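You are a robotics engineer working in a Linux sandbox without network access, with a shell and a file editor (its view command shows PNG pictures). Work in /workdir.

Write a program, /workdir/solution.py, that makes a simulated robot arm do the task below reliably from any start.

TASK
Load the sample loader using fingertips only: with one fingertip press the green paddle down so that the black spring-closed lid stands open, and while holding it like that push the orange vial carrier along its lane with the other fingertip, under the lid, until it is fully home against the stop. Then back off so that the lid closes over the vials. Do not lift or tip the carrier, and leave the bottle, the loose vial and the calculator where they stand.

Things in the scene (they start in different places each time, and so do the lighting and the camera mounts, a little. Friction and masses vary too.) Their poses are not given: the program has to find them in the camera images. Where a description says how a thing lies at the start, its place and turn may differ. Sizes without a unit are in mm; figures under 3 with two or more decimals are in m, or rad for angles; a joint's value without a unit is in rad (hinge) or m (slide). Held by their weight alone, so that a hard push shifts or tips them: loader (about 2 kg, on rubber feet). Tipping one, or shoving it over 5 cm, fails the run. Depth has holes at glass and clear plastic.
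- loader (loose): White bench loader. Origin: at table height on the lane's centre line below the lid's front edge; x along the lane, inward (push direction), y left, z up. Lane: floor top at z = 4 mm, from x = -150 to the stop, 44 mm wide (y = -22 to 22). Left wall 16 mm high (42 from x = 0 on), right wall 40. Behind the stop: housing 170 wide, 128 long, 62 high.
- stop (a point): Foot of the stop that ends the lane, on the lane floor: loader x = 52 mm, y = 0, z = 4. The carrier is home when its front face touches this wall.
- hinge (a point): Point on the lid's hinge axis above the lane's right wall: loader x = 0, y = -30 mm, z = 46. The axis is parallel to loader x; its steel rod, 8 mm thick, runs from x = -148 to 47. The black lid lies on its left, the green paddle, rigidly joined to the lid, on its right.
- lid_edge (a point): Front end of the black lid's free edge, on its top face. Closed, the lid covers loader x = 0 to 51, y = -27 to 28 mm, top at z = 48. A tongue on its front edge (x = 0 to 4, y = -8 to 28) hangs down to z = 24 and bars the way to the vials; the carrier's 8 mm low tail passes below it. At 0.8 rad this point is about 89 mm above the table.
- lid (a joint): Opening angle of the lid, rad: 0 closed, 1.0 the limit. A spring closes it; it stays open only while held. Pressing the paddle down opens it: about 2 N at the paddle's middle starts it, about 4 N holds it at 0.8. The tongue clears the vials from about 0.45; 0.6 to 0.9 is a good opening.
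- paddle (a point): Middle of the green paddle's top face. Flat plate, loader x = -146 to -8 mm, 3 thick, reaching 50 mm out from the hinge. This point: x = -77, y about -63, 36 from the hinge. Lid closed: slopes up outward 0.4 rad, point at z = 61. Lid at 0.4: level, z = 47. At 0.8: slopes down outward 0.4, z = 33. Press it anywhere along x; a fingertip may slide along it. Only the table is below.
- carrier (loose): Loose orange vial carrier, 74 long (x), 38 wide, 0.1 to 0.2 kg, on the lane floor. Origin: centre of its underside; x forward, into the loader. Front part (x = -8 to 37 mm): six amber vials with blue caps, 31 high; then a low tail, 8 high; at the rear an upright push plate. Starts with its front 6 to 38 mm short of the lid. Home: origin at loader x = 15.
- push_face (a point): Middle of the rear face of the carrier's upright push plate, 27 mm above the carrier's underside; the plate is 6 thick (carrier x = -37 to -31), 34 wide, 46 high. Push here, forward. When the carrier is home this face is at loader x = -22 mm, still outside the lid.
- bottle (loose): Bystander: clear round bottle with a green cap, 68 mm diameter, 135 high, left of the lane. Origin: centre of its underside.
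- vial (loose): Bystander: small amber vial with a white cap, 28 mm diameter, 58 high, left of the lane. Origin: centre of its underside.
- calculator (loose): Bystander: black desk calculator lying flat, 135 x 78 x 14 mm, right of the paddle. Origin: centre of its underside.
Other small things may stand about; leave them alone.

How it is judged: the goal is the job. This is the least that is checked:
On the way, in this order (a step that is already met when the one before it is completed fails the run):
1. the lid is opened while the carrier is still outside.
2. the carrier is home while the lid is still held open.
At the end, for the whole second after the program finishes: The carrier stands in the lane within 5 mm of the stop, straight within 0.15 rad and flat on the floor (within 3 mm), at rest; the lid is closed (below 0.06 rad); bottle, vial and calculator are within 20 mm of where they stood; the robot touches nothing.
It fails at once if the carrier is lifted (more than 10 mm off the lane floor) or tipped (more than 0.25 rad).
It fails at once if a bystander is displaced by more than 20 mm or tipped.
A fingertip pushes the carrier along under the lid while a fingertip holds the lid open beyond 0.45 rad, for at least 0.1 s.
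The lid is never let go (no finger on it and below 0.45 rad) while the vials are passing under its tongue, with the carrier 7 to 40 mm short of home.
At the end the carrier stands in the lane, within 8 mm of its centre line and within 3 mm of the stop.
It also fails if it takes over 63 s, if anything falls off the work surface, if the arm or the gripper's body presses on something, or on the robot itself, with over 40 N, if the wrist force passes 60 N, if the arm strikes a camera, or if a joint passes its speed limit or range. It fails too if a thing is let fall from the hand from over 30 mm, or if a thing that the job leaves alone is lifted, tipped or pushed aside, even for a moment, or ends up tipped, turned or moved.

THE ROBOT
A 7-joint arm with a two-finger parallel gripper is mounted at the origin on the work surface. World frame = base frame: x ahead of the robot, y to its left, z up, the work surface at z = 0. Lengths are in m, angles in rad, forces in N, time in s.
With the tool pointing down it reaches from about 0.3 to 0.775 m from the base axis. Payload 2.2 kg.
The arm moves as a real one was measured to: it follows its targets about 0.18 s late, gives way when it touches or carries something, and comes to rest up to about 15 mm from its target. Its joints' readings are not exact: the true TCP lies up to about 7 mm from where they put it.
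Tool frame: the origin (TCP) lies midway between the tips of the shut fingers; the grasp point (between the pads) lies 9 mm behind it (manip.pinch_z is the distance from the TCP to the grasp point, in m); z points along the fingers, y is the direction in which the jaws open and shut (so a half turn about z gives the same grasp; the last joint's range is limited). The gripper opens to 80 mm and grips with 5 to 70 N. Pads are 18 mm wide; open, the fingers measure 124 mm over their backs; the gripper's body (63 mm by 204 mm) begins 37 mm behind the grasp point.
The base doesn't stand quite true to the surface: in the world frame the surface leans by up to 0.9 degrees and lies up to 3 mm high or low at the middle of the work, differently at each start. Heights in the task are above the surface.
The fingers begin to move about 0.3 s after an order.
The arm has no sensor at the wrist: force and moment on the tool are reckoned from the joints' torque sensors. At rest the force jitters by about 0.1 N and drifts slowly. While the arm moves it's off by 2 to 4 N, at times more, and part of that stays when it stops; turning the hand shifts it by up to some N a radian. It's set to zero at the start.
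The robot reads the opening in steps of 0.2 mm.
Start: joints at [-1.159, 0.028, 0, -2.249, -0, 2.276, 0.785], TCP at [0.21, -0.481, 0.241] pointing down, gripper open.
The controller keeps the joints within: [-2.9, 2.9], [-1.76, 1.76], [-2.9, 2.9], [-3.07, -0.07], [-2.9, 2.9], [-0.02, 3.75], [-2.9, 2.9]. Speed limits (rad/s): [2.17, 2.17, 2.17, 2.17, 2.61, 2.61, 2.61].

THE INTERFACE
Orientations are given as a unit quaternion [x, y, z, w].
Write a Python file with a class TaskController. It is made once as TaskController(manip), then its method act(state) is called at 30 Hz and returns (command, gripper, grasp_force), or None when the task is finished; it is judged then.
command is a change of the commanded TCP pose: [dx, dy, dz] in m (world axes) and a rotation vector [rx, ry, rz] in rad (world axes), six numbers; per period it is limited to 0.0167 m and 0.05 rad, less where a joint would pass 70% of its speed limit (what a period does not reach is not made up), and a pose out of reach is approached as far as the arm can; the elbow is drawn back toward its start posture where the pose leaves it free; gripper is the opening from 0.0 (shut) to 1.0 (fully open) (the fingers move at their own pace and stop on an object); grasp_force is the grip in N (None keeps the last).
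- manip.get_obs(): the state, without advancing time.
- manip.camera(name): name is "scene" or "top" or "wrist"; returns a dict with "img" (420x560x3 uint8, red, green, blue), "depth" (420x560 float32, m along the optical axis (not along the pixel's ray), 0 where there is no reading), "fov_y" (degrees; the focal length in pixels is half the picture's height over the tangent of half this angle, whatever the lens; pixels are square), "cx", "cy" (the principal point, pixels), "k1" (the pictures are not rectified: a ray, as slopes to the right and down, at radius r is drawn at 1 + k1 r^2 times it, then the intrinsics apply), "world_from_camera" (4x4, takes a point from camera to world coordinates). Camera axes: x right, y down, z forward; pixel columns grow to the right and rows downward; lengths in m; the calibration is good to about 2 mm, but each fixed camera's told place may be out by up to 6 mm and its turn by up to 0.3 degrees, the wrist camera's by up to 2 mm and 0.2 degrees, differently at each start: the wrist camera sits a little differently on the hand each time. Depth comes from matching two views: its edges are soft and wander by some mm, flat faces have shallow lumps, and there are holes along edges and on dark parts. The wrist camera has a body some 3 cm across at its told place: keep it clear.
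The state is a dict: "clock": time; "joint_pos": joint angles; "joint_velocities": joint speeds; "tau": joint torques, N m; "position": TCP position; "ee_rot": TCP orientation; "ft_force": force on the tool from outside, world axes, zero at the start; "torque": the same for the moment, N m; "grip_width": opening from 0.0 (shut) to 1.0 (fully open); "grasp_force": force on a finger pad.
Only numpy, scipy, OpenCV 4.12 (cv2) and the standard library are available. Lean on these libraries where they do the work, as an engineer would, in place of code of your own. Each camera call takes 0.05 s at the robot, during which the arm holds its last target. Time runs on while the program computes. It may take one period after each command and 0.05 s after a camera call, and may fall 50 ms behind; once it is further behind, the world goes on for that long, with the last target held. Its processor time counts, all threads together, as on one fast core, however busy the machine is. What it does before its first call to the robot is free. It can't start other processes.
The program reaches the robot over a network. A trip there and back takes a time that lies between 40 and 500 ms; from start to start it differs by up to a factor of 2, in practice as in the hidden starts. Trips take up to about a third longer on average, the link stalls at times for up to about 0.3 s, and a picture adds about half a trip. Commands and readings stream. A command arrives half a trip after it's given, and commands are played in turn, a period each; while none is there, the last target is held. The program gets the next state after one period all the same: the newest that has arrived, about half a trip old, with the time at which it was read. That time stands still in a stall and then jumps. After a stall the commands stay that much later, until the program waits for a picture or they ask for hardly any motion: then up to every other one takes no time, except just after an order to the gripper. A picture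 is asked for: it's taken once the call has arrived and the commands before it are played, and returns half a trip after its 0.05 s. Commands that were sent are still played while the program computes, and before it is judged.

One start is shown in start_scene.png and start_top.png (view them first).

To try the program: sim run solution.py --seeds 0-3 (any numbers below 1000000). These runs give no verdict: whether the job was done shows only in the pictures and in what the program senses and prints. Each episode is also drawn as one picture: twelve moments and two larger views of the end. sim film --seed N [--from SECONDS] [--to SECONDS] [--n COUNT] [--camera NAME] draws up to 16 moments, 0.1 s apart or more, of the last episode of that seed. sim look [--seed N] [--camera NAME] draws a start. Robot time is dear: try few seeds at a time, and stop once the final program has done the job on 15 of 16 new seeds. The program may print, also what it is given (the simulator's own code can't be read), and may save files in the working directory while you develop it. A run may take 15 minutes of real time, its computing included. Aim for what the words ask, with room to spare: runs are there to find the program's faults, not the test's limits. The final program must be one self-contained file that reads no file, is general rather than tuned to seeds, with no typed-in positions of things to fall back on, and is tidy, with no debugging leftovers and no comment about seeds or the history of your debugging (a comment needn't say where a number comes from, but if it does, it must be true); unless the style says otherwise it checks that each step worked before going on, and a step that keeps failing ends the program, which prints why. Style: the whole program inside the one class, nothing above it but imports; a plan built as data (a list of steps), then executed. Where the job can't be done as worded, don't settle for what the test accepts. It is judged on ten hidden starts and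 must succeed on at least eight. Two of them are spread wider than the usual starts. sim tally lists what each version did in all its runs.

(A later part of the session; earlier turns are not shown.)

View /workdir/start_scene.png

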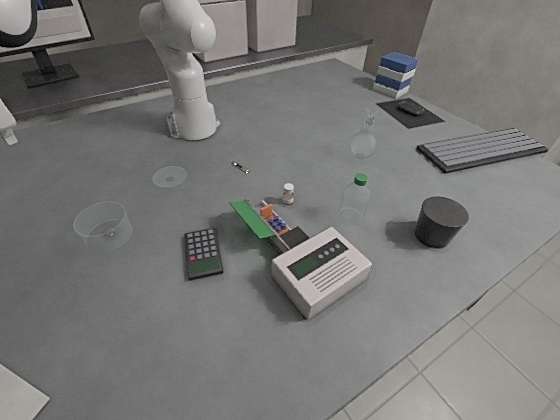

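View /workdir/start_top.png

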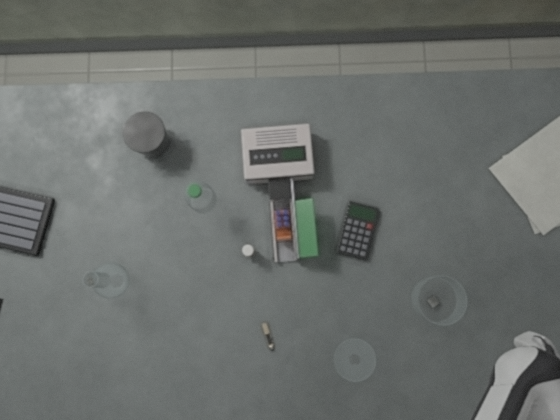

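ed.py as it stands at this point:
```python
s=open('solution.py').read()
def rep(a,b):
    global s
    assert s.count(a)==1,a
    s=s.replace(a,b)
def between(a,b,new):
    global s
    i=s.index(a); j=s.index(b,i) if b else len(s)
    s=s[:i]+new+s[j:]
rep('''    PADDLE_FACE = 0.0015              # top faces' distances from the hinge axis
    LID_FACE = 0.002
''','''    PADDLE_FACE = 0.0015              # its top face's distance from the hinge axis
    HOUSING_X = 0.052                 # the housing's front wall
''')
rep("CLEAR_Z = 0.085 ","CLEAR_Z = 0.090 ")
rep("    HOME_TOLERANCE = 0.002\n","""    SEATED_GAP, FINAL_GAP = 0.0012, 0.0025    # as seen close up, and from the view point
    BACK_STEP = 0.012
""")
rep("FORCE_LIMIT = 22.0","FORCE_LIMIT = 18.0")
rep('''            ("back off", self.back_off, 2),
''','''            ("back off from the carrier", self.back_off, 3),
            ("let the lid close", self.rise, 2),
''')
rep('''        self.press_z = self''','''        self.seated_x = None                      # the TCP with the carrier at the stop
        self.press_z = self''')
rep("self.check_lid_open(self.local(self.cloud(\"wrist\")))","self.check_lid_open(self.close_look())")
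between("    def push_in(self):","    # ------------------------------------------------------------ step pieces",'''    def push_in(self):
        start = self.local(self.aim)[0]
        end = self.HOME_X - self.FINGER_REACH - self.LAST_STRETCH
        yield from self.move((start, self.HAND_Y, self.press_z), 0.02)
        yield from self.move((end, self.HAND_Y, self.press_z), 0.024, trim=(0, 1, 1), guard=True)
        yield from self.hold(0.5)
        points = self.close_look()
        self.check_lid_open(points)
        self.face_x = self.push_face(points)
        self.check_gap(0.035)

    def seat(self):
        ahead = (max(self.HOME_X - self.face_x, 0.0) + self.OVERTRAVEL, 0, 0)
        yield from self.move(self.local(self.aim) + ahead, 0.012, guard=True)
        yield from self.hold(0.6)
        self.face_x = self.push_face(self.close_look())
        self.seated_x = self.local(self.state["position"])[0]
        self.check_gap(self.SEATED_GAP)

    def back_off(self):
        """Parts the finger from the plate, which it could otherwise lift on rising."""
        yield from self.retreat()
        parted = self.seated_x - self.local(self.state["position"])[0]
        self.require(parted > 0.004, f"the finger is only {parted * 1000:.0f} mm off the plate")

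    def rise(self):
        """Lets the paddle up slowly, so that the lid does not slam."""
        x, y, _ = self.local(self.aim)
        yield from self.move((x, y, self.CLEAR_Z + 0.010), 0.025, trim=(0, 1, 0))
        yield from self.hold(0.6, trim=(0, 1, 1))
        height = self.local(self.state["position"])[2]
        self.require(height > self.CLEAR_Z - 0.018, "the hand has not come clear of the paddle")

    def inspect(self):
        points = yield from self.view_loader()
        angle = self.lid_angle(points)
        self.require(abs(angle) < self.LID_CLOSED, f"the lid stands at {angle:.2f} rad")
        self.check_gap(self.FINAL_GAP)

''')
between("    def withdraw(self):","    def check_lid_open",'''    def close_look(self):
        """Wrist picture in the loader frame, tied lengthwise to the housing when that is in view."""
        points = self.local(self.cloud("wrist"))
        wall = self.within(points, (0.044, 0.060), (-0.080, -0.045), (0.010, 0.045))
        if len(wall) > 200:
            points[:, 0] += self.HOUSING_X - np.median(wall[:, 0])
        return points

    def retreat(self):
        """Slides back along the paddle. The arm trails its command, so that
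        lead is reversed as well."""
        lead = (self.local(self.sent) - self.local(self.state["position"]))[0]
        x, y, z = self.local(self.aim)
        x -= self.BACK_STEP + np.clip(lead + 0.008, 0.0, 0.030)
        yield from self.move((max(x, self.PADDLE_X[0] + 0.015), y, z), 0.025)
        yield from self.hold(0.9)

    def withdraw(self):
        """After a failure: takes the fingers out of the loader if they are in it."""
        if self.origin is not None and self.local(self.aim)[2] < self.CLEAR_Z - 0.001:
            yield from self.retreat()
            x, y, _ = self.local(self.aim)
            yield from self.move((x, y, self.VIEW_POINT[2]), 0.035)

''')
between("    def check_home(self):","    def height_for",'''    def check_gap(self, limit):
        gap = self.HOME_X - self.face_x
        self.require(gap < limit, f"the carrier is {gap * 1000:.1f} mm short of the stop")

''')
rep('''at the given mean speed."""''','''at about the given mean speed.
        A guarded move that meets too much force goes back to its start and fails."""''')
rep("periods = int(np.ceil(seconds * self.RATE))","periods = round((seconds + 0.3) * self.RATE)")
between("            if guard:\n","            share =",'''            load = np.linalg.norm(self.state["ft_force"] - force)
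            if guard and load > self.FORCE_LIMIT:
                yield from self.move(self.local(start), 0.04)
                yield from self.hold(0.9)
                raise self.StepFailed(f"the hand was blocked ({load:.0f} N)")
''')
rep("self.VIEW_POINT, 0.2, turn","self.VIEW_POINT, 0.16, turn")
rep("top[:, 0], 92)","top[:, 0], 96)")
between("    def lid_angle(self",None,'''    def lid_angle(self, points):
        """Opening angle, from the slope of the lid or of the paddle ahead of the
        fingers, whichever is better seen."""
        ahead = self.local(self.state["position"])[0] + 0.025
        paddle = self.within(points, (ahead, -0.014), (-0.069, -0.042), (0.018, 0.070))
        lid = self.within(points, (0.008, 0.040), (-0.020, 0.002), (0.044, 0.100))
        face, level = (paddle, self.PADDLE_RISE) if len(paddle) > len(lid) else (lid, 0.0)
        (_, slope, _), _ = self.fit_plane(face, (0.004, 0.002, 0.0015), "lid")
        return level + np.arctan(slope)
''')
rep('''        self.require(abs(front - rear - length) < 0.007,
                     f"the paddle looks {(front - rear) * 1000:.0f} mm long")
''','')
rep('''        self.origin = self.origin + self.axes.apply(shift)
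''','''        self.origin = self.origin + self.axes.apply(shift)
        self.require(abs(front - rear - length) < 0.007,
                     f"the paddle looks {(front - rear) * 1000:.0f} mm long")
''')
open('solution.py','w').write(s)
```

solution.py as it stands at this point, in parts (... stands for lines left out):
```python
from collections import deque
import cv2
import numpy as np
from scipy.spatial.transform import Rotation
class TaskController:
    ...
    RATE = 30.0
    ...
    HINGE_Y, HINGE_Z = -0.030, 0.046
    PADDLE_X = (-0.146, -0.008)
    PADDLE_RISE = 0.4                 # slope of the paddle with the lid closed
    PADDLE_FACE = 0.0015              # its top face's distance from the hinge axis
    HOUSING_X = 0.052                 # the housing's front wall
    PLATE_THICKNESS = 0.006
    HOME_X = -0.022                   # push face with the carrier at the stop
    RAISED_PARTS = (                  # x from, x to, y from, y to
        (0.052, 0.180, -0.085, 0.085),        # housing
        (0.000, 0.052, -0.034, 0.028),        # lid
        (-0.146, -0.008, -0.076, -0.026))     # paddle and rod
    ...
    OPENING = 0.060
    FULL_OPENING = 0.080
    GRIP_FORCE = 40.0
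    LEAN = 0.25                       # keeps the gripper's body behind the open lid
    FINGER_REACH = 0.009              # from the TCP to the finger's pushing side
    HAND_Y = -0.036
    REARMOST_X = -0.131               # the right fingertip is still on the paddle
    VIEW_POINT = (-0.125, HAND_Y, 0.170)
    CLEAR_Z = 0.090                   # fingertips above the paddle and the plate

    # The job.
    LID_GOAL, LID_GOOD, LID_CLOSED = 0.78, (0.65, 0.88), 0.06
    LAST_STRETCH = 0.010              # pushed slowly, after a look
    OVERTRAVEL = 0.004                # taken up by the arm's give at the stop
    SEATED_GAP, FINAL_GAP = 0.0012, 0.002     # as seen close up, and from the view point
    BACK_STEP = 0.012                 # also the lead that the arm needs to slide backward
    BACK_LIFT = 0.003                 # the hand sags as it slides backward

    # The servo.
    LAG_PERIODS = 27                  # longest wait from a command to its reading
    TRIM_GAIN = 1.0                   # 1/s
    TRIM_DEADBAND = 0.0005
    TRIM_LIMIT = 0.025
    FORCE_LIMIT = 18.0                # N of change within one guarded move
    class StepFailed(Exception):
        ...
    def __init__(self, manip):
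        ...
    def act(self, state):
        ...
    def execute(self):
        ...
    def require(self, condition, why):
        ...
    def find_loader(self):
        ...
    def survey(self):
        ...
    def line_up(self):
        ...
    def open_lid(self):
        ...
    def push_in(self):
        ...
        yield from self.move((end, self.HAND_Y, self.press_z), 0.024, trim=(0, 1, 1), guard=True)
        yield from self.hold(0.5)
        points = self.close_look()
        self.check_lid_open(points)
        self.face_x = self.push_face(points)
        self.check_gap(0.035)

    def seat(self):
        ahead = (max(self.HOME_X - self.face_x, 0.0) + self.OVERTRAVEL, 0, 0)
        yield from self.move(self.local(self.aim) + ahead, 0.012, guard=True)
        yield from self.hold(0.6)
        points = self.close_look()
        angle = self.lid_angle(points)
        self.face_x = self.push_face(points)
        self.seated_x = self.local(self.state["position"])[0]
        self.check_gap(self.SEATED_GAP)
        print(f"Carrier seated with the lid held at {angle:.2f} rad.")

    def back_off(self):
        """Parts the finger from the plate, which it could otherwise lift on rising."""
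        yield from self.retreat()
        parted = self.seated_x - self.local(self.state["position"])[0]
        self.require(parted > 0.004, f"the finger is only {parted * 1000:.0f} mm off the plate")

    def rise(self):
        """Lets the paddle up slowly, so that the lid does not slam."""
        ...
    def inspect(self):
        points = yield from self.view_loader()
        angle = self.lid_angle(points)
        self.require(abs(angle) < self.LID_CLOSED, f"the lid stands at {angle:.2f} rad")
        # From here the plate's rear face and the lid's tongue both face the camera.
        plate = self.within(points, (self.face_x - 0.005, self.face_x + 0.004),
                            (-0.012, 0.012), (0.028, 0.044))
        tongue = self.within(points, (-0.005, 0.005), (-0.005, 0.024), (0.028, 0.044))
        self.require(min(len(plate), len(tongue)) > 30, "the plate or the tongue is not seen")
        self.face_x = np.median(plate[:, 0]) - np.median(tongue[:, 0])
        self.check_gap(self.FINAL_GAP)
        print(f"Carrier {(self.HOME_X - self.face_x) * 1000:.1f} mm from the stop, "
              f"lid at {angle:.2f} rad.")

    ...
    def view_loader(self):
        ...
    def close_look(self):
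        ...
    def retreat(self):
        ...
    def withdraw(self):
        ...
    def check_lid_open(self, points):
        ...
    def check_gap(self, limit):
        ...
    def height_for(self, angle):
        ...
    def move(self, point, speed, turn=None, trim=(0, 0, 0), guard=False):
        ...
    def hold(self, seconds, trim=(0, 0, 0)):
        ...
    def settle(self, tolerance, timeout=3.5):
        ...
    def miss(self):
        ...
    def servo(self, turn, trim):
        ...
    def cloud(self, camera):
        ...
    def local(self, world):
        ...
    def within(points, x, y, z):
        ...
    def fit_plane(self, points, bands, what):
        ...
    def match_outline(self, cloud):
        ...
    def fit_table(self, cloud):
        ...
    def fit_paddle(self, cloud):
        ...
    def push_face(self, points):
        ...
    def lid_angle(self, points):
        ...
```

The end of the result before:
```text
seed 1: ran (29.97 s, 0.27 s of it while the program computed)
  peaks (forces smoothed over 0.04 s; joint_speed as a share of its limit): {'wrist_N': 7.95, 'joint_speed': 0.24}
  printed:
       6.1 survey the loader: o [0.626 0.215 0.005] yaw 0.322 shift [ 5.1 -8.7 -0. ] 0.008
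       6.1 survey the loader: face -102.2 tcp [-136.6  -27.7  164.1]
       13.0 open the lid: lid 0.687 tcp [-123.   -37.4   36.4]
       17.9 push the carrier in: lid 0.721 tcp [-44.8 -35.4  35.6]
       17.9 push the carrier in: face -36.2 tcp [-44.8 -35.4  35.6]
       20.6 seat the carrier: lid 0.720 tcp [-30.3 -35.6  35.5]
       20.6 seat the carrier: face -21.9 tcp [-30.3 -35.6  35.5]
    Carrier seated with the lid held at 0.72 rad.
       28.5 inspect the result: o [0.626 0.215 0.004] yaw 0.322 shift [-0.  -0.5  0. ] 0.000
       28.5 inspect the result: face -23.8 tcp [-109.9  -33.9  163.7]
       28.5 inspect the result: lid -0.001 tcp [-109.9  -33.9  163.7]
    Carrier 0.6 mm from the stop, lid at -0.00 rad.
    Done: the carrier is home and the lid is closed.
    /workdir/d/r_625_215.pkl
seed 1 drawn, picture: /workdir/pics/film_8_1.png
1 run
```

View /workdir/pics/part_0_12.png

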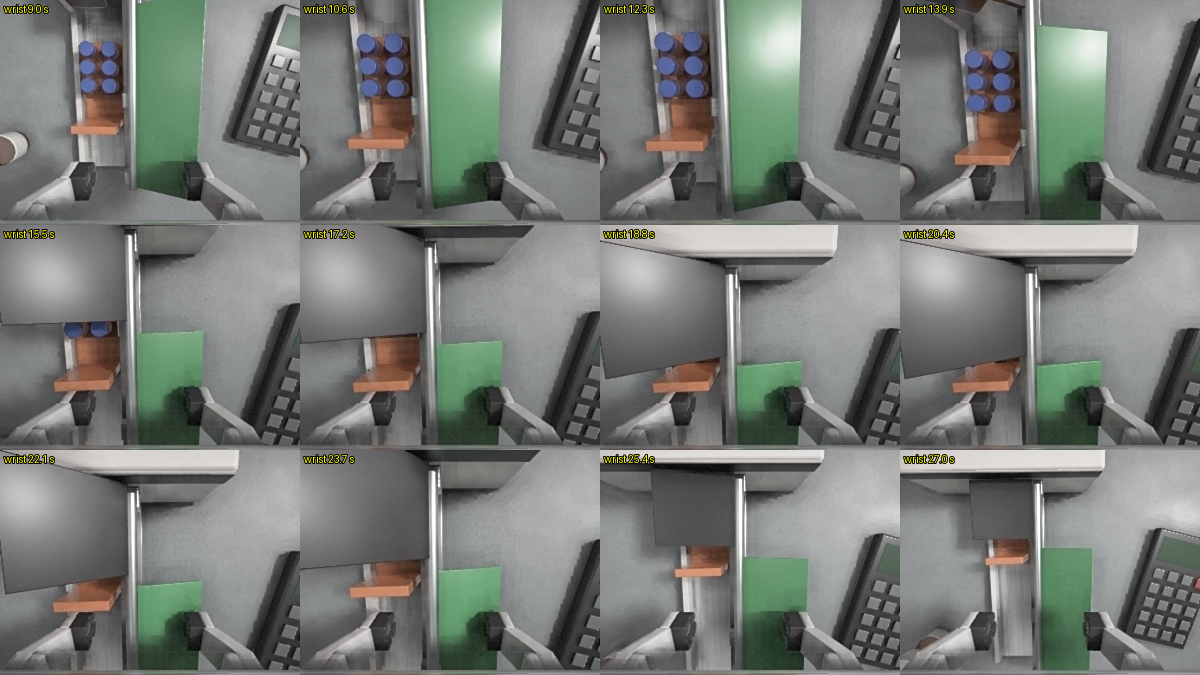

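```bash
cd /workdir; cat > ed3.py <<'E'
exec(open('ed.py').read().split("rep('''    PADDLE_FACE")[0])
between("    def seat(self):","    def back_off",'''    def seat(self):
        ahead = (max(self.HOME_X - self.face_x, 0.0) + self.OVERTRAVEL, 0, 0)
        yield from self.move(self.local(self.aim) + ahead, 0.012, guard=True)
        self.face_x = self.HOME_X     # should the look fail, the gap is not pushed twice
        yield from self.hold(0.6)
        points = self.close_look()
        self.face_x = self.push_face(points)
        self.seated_x = self.local(self.state["position"])[0]
        self.check_gap(self.SEATED_GAP)
        angle = self.lid_angle(points)
        self.require(angle > self.LID_CLEARS, f"the lid has sunk to {angle:.2f} rad")
        print(f"Carrier seated with the lid held at {angle:.2f} rad.")

''')
rep("    LID_GOAL, LID_GOOD, LID_CLOSED = 0.78, (0.65, 0.88), 0.06\n","    LID_GOAL, LID_GOOD = 0.78, (0.65, 0.88)\n    LID_CLEARS, LID_CLOSED = 0.45, 0.06\n")
rep('f"lid at {angle:.2f} rad.")','f"lid at {abs(angle):.2f} rad.")')
open('solution.py','w').write(s)
E
python3 ed3.py; sed -n 1,235p solution.py; sim run solution.py --seeds 100-103
```

```text
from collections import deque

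import cv2
import numpy as np
from scipy.spatial.transform import Rotation


class TaskController:
    """Loads the sample loader with two fingertips of the half-open gripper.

    The fingers straddle the hinge rod: the right one holds the paddle down and
    slides along it while the left one pushes the carrier. Everything is found
    by its shape in the depth pictures, as glare can wash out the colours.
    Places are in the loader's frame, in metres, unless named otherwise.
    """

    RATE = 30.0

    # The loader and the carrier.
    HINGE_Y, HINGE_Z = -0.030, 0.046
    PADDLE_X = (-0.146, -0.008)
    PADDLE_RISE = 0.4                 # slope of the paddle with the lid closed
    PADDLE_FACE = 0.0015              # its top face's distance from the hinge axis
    HOUSING_X = 0.052                 # the housing's front wall
    PLATE_THICKNESS = 0.006
    HOME_X = -0.022                   # push face with the carrier at the stop
    RAISED_PARTS = (                  # x from, x to, y from, y to
        (0.052, 0.180, -0.085, 0.085),        # housing
        (0.000, 0.052, -0.034, 0.028),        # lid
        (-0.146, -0.008, -0.076, -0.026))     # paddle and rod

    # The hand.
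    OPENING = 0.060
    FULL_OPENING = 0.080
    GRIP_FORCE = 40.0
    LEAN = 0.25                       # keeps the gripper's body behind the open lid
    FINGER_REACH = 0.009              # from the TCP to the finger's pushing side
    HAND_Y = -0.036
    REARMOST_X = -0.131               # the right fingertip is still on the paddle
    VIEW_POINT = (-0.125, HAND_Y, 0.170)
    CLEAR_Z = 0.090                   # fingertips above the paddle and the plate

    # The job.
    LID_GOAL, LID_GOOD = 0.78, (0.65, 0.88)
    LID_CLEARS, LID_CLOSED = 0.45, 0.06
    LAST_STRETCH = 0.010              # pushed slowly, after a look
    OVERTRAVEL = 0.004                # taken up by the arm's give at the stop
    SEATED_GAP, FINAL_GAP = 0.0012, 0.002     # as seen close up, and from the view point
    BACK_STEP = 0.012                 # also the lead that the arm needs to slide backward
    BACK_LIFT = 0.003                 # the hand sags as it slides backward

    # The servo.
    LAG_PERIODS = 27                  # longest wait from a command to its reading
    TRIM_GAIN = 1.0                   # 1/s
    TRIM_DEADBAND = 0.0005
    TRIM_LIMIT = 0.025
    FORCE_LIMIT = 18.0                # N of change within one guarded move

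    class StepFailed(Exception):
        """A step did not have its effect; the message says why."""

    def __init__(self, manip):
        self.manip = manip
        self.plan = [                 # name, action, tries
            ("find the loader", self.find_loader, 3),
            ("survey the loader", self.survey, 3),
            ("line up over the lane", self.line_up, 2),
            ("open the lid", self.open_lid, 4),
            ("push the carrier in", self.push_in, 3),
            ("seat the carrier", self.seat, 3),
            ("back off from the carrier", self.back_off, 3),
            ("let the lid close", self.rise, 2),
            ("inspect the result", self.inspect, 2),
        ]
        self.program = self.execute()
        self.state = None
        self.origin = self.axes = None            # loader frame in the world
        self.face_x = None                        # the carrier's push face
        self.seated_x = None                      # the TCP with the carrier at the stop
        self.press_z = self.height_for(self.LID_GOAL)
        self.aim = self.sent = self.turn = None   # world: wanted TCP, commanded pose
        self.trim = np.zeros(3)                   # world: commanded minus wanted
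        self.trail = deque(maxlen=self.LAG_PERIODS)
        self.last_clock = 0.0

    def act(self, state):
        if self.state is None:
            self.aim = np.array(state["position"], float)
            self.sent = self.aim.copy()
            self.turn = Rotation.from_quat(state["ee_rot"])
        self.state = state
        command = next(self.program, None)
        if command is None:
            return None
        return command, self.OPENING / self.FULL_OPENING, self.GRIP_FORCE

    def execute(self):
        """Runs the plan; a step that keeps failing ends it with the hand clear."""
        for name, action, tries in self.plan:
            for attempt in range(1, tries + 1):
                try:
                    yield from action()
                    break
                except self.StepFailed as why:
                    print(f"{name}, try {attempt} of {tries}: {why}")
            else:
                print(f"Giving up: could not {name}.")
                yield from self.withdraw()
                return
        print("Done: the carrier is home and the lid is closed.")

    def require(self, condition, why):
        if not condition:
            raise self.StepFailed(why)

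    # ------------------------------------------------------------------ steps

    def find_loader(self):
        yield from self.hold(0.1)
        self.match_outline(self.cloud("top"))

    def survey(self):
        yield from self.view_loader()
        self.require(-0.125 < self.face_x < -0.070,
                     f"the push plate is at x = {self.face_x:.3f}, not before the lid")

    def line_up(self):
        x = max(self.face_x - self.FINGER_REACH - 0.012, self.REARMOST_X)
        yield from self.move((x, self.HAND_Y, self.CLEAR_Z), 0.07, trim=(1, 1, 1))
        yield from self.settle((0.002, 0.002, 0.005))
        miss = np.linalg.norm(self.miss()[:2])
        self.require(miss < 0.004, f"the hand rests {miss * 1000:.0f} mm off")

    def open_lid(self):
        x = self.local(self.aim)[0]
        yield from self.move((x, self.HAND_Y, self.press_z), 0.025, trim=(1, 1, 1), guard=True)
        yield from self.settle((0.005, 0.003, 0.002))
        self.check_lid_open(self.close_look())

    def push_in(self):
        start = self.local(self.aim)[0]
        end = self.HOME_X - self.FINGER_REACH - self.LAST_STRETCH
        yield from self.move((start, self.HAND_Y, self.press_z), 0.02)
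        yield from self.move((end, self.HAND_Y, self.press_z), 0.024, trim=(0, 1, 1), guard=True)
        yield from self.hold(0.5)
        points = self.close_look()
        self.check_lid_open(points)
        self.face_x = self.push_face(points)
        self.check_gap(0.035)

    def seat(self):
        ahead = (max(self.HOME_X - self.face_x, 0.0) + self.OVERTRAVEL, 0, 0)
        yield from self.move(self.local(self.aim) + ahead, 0.012, guard=True)
        self.face_x = self.HOME_X     # should the look fail, the gap is not pushed twice
        yield from self.hold(0.6)
        points = self.close_look()
        self.face_x = self.push_face(points)
        self.seated_x = self.local(self.state["position"])[0]
        self.check_gap(self.SEATED_GAP)
        angle = self.lid_angle(points)
        self.require(angle > self.LID_CLEARS, f"the lid has sunk to {angle:.2f} rad")
        print(f"Carrier seated with the lid held at {angle:.2f} rad.")

    def back_off(self):
        """Parts the finger from the plate, which it could otherwise lift on rising."""
        yield from self.retreat()
        parted = self.seated_x - self.local(self.state["position"])[0]
        self.require(parted > 0.004, f"the finger is only {parted * 1000:.0f} mm off the plate")

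    def rise(self):
        """Lets the paddle up slowly, so that the lid does not slam."""
        x, y, _ = self.local(self.aim)
        yield from self.move((x, y, self.CLEAR_Z + 0.010), 0.025, trim=(0, 1, 0))
        yield from self.hold(0.6, trim=(0, 1, 1))
        height = self.local(self.state["position"])[2]
        self.require(height > self.CLEAR_Z - 0.018, "the hand has not come clear of the paddle")

    def inspect(self):
        points = yield from self.view_loader()
        angle = self.lid_angle(points)
        self.require(abs(angle) < self.LID_CLOSED, f"the lid stands at {angle:.2f} rad")
        # From here the plate's rear face and the lid's tongue both face the camera.
        plate = self.within(points, (self.face_x - 0.005, self.face_x + 0.004),
                            (-0.012, 0.012), (0.028, 0.044))
        tongue = self.within(points, (-0.005, 0.005), (-0.005, 0.024), (0.028, 0.044))
        self.require(min(len(plate), len(tongue)) > 30, "the plate or the tongue is not seen")
        self.face_x = np.median(plate[:, 0]) - np.median(tongue[:, 0])
        self.check_gap(self.FINAL_GAP)
        print(f"Carrier {(self.HOME_X - self.face_x) * 1000:.1f} mm from the stop, "
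              f"lid at {abs(angle):.2f} rad.")

    # ------------------------------------------------------------ step pieces

    def view_loader(self):
        """Measures the loader and the carrier from above with the wrist camera."""
        hand = (self.axes * Rotation.from_euler("y", -self.LEAN)
                * Rotation.from_euler("x", np.pi))
        yield from self.move(self.VIEW_POINT, 0.16, turn=hand)
        yield from self.hold(0.6)
        cloud = self.cloud("wrist")
        self.fit_table(cloud)
        self.fit_paddle(cloud)
        points = self.local(cloud)
        self.face_x = self.push_face(points)
        return points

    def close_look(self):
        """Wrist picture in the loader frame, tied lengthwise to the housing when that is in view."""
        points = self.local(self.cloud("wrist"))
        wall = self.within(points, (0.044, 0.060), (-0.080, -0.045), (0.010, 0.045))
        if len(wall) > 200:
            points[:, 0] += self.HOUSING_X - np.median(wall[:, 0])
        return points

    def retreat(self):
        """Slides back along the paddle. The arm trails its command, so that
        lead is reversed as well."""
        lead = (self.local(self.sent) - self.local(self.state["position"]))[0]
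        x, y, z = self.local(self.aim)
        x -= self.BACK_STEP + np.clip(lead + self.BACK_STEP, 0.0, 0.035)
        yield from self.move((max(x, self.REARMOST_X), y, z + self.BACK_LIFT), 0.025)
        yield from self.hold(0.9)

    def withdraw(self):
        """After a failure: takes the fingers out of the loader if they are in it."""
        if self.origin is not None and self.local(self.aim)[2] < self.CLEAR_Z - 0.001:
            yield from self.retreat()
            x, y, _ = self.local(self.aim)
            yield from self.move((x, y, self.VIEW_POINT[2]), 0.035)

    def check_lid_open(self, points):
        """Fails, with the pressing height put right, unless the lid is well open."""
        angle = self.lid_angle(points)
        if not self.LID_GOOD[0] < angle < self.LID_GOOD[1]:
            change = self.height_for(self.LID_GOAL) - self.height_for(angle)
seed 100: ran (28.04 s, 0.22 s of it while the program computed)
  peaks (forces smoothed over 0.04 s; joint_speed as a share of its limit): {'wrist_N': 10.77, 'joint_speed': 0.25}
  printed:
    Carrier seated with the lid held at 0.72 rad.
    Carrier 0.4 mm from the stop, lid at 0.00 rad.
    Done: the carrier is home and the lid is closed.
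seed 101: ran (29.16 s, 0.27 s of it while the program computed)
  peaks (forces smoothed over 0.04 s; joint_speed as a share of its limit): {'wrist_N': 9.21, 'joint_speed': 0.29}
  printed:
    Carrier seated with the lid held at 0.73 rad.
    Carrier 0.9 mm from the stop, lid at 0.01 rad.
    Done: the carrier is home and the lid is closed.
seed 102: ran (28.92 s, 0.48 s of it while the program computed)
  peaks (forces smoothed over 0.04 s; joint_speed as a share of its limit): {'wrist_N': 8.74, 'joint_speed': 0.25}
  printed:
    Carrier seated with the lid held at 0.78 rad.
    Carrier 1.0 mm from the stop, lid at 0.00 rad.
    Done: the carrier is home and the lid is closed.
seed 103: ran (28.35 s, 0.53 s of it while the program computed)
  peaks (forces smoothed over 0.04 s; joint_speed as a share of its limit): {'wrist_N': 7.4, 'joint_speed': 0.24}
  printed:
    Carrier seated with the lid held at 0.77 rad.
    Carrier 1.0 mm from the stop, lid at 0.00 rad.
    Done: the carrier is home and the lid is closed.
seed 100 drawn, picture: /workdir/pics/film_12_100.png
seed 101 drawn, picture: /workdir/pics/film_12_101.png
seed 102 drawn, picture: /workdir/pics/film_12_102.png
seed 103 drawn, picture: /workdir/pics/film_12_103.png
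4 run
```

```bash
cd /workdir; cat > mo.py <<'E'
import cv2,numpy as np,sys,glob
T=[]
for s in sys.argv[1:]:
    f=cv2.imread(glob.glob(f'pics/film_*_{s}.png')[0])
    a,b=f[:225,:300],f[450:675,900:]
    t=np.hstack([np.vstack([a,b]),f[675:]]);cv2.putText(t,s,(320,60),0,1,(0,255,255),2);T.append(t)
cv2.imwrite('m.png',np.vstack(T))
E
python3 mo.py 100 101 102 103
```

View /workdir/m.png

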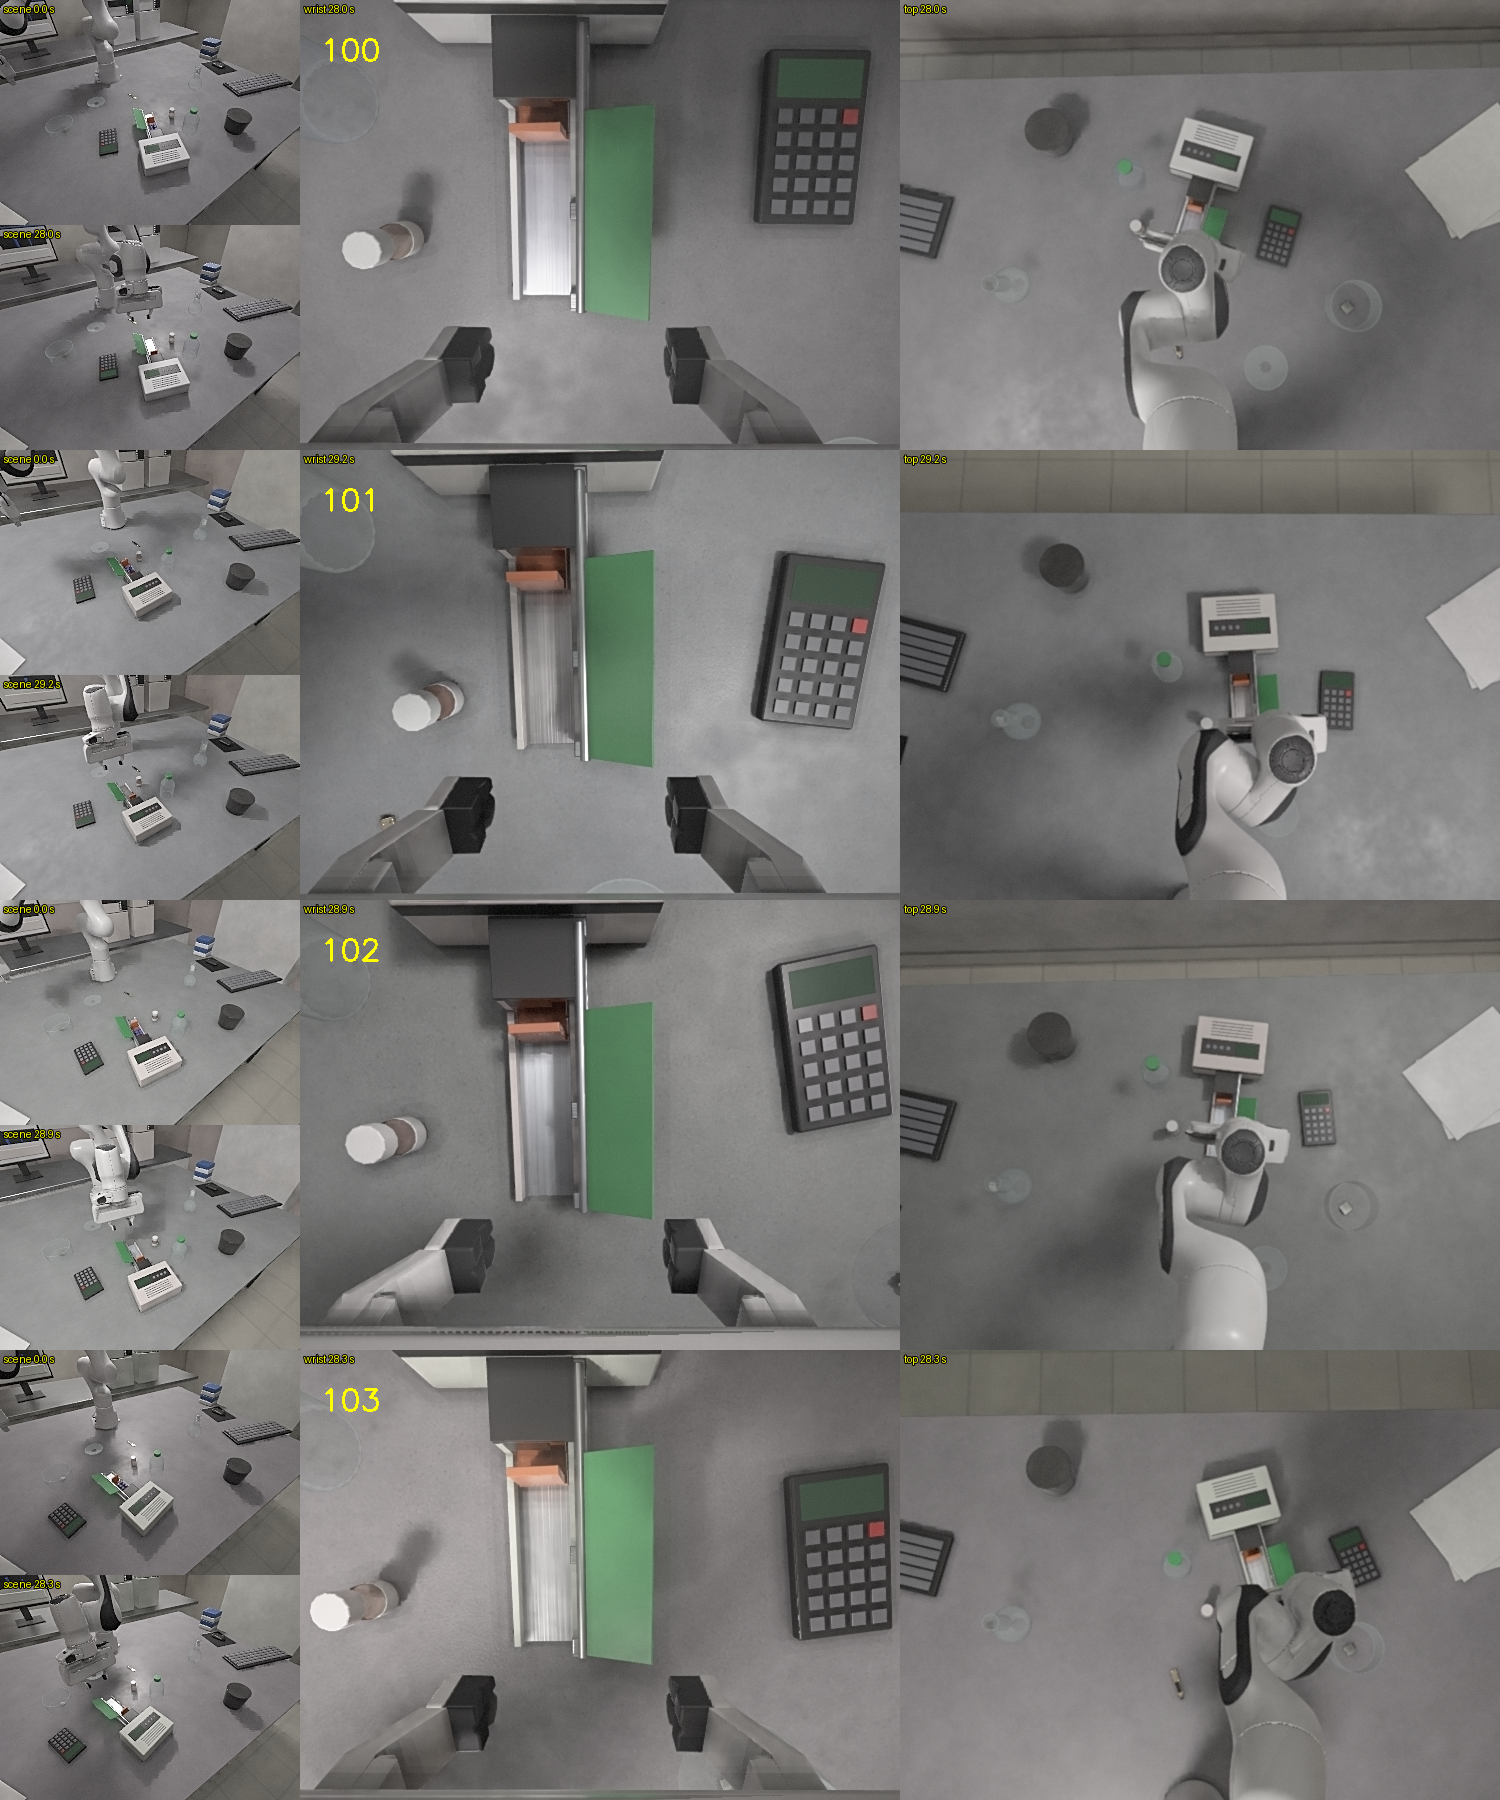

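```bash
cd /workdir; sim run solution.py --seeds 104-109 | grep -v drawn; python3 mo.py 104 105 106; mv m.png m2.png;  python3 mo.py 107 108 109
```

View /workdir/m2.png

View /workdir/m.png

```text
seed 104: ran (29.93 s, 0.29 s of it while the program computed)
  peaks (forces smoothed over 0.04 s; joint_speed as a share of its limit): {'wrist_N': 7.94, 'joint_speed': 0.25}
  printed:
    Carrier seated with the lid held at 0.73 rad.
    Carrier 0.6 mm from the stop, lid at 0.00 rad.
    Done: the carrier is home and the lid is closed.
seed 105: ran (29.67 s, 0.25 s of it while the program computed)
  peaks (forces smoothed over 0.04 s; joint_speed as a share of its limit): {'wrist_N': 10.49, 'joint_speed': 0.27}
  printed:
    Carrier seated with the lid held at 0.72 rad.
    Carrier 0.7 mm from the stop, lid at 0.00 rad.
    Done: the carrier is home and the lid is closed.
seed 106: ran (27.64 s, 0.3 s of it while the program computed)
  peaks (forces smoothed over 0.04 s; joint_speed as a share of its limit): {'wrist_N': 7.32, 'joint_speed': 0.23}
  printed:
    Carrier seated with the lid held at 0.71 rad.
    Carrier 0.2 mm from the stop, lid at 0.01 rad.
    Done: the carrier is home and the lid is closed.
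seed 107: ran (28.87 s, 0.62 s of it while the program computed)
  peaks (forces smoothed over 0.04 s; joint_speed as a share of its limit): {'wrist_N': 8.03, 'joint_speed': 0.24}
  printed:
    Carrier seated with the lid held at 0.78 rad.
    Carrier 0.8 mm from the stop, lid at 0.01 rad.
    Done: the carrier is home and the lid is closed.
seed 108: ran (28.87 s, 0.24 s of it while the program computed)
  peaks (forces smoothed over 0.04 s; joint_speed as a share of its limit): {'wrist_N': 9.08, 'joint_speed': 0.44}
  printed:
    Carrier seated with the lid held at 0.76 rad.
    Carrier 0.1 mm from the stop, lid at 0.00 rad.
    Done: the carrier is home and the lid is closed.
seed 109: ran (31.45 s, 0.51 s of it while the program computed)
  peaks (forces smoothed over 0.04 s; joint_speed as a share of its limit): {'wrist_N': 8.69, 'joint_speed': 0.68}
  printed:
    Carrier seated with the lid held at 0.72 rad.
    Carrier 1.0 mm from the stop, lid at 0.00 rad.
    Done: the carrier is home and the lid is closed.
6 run
```

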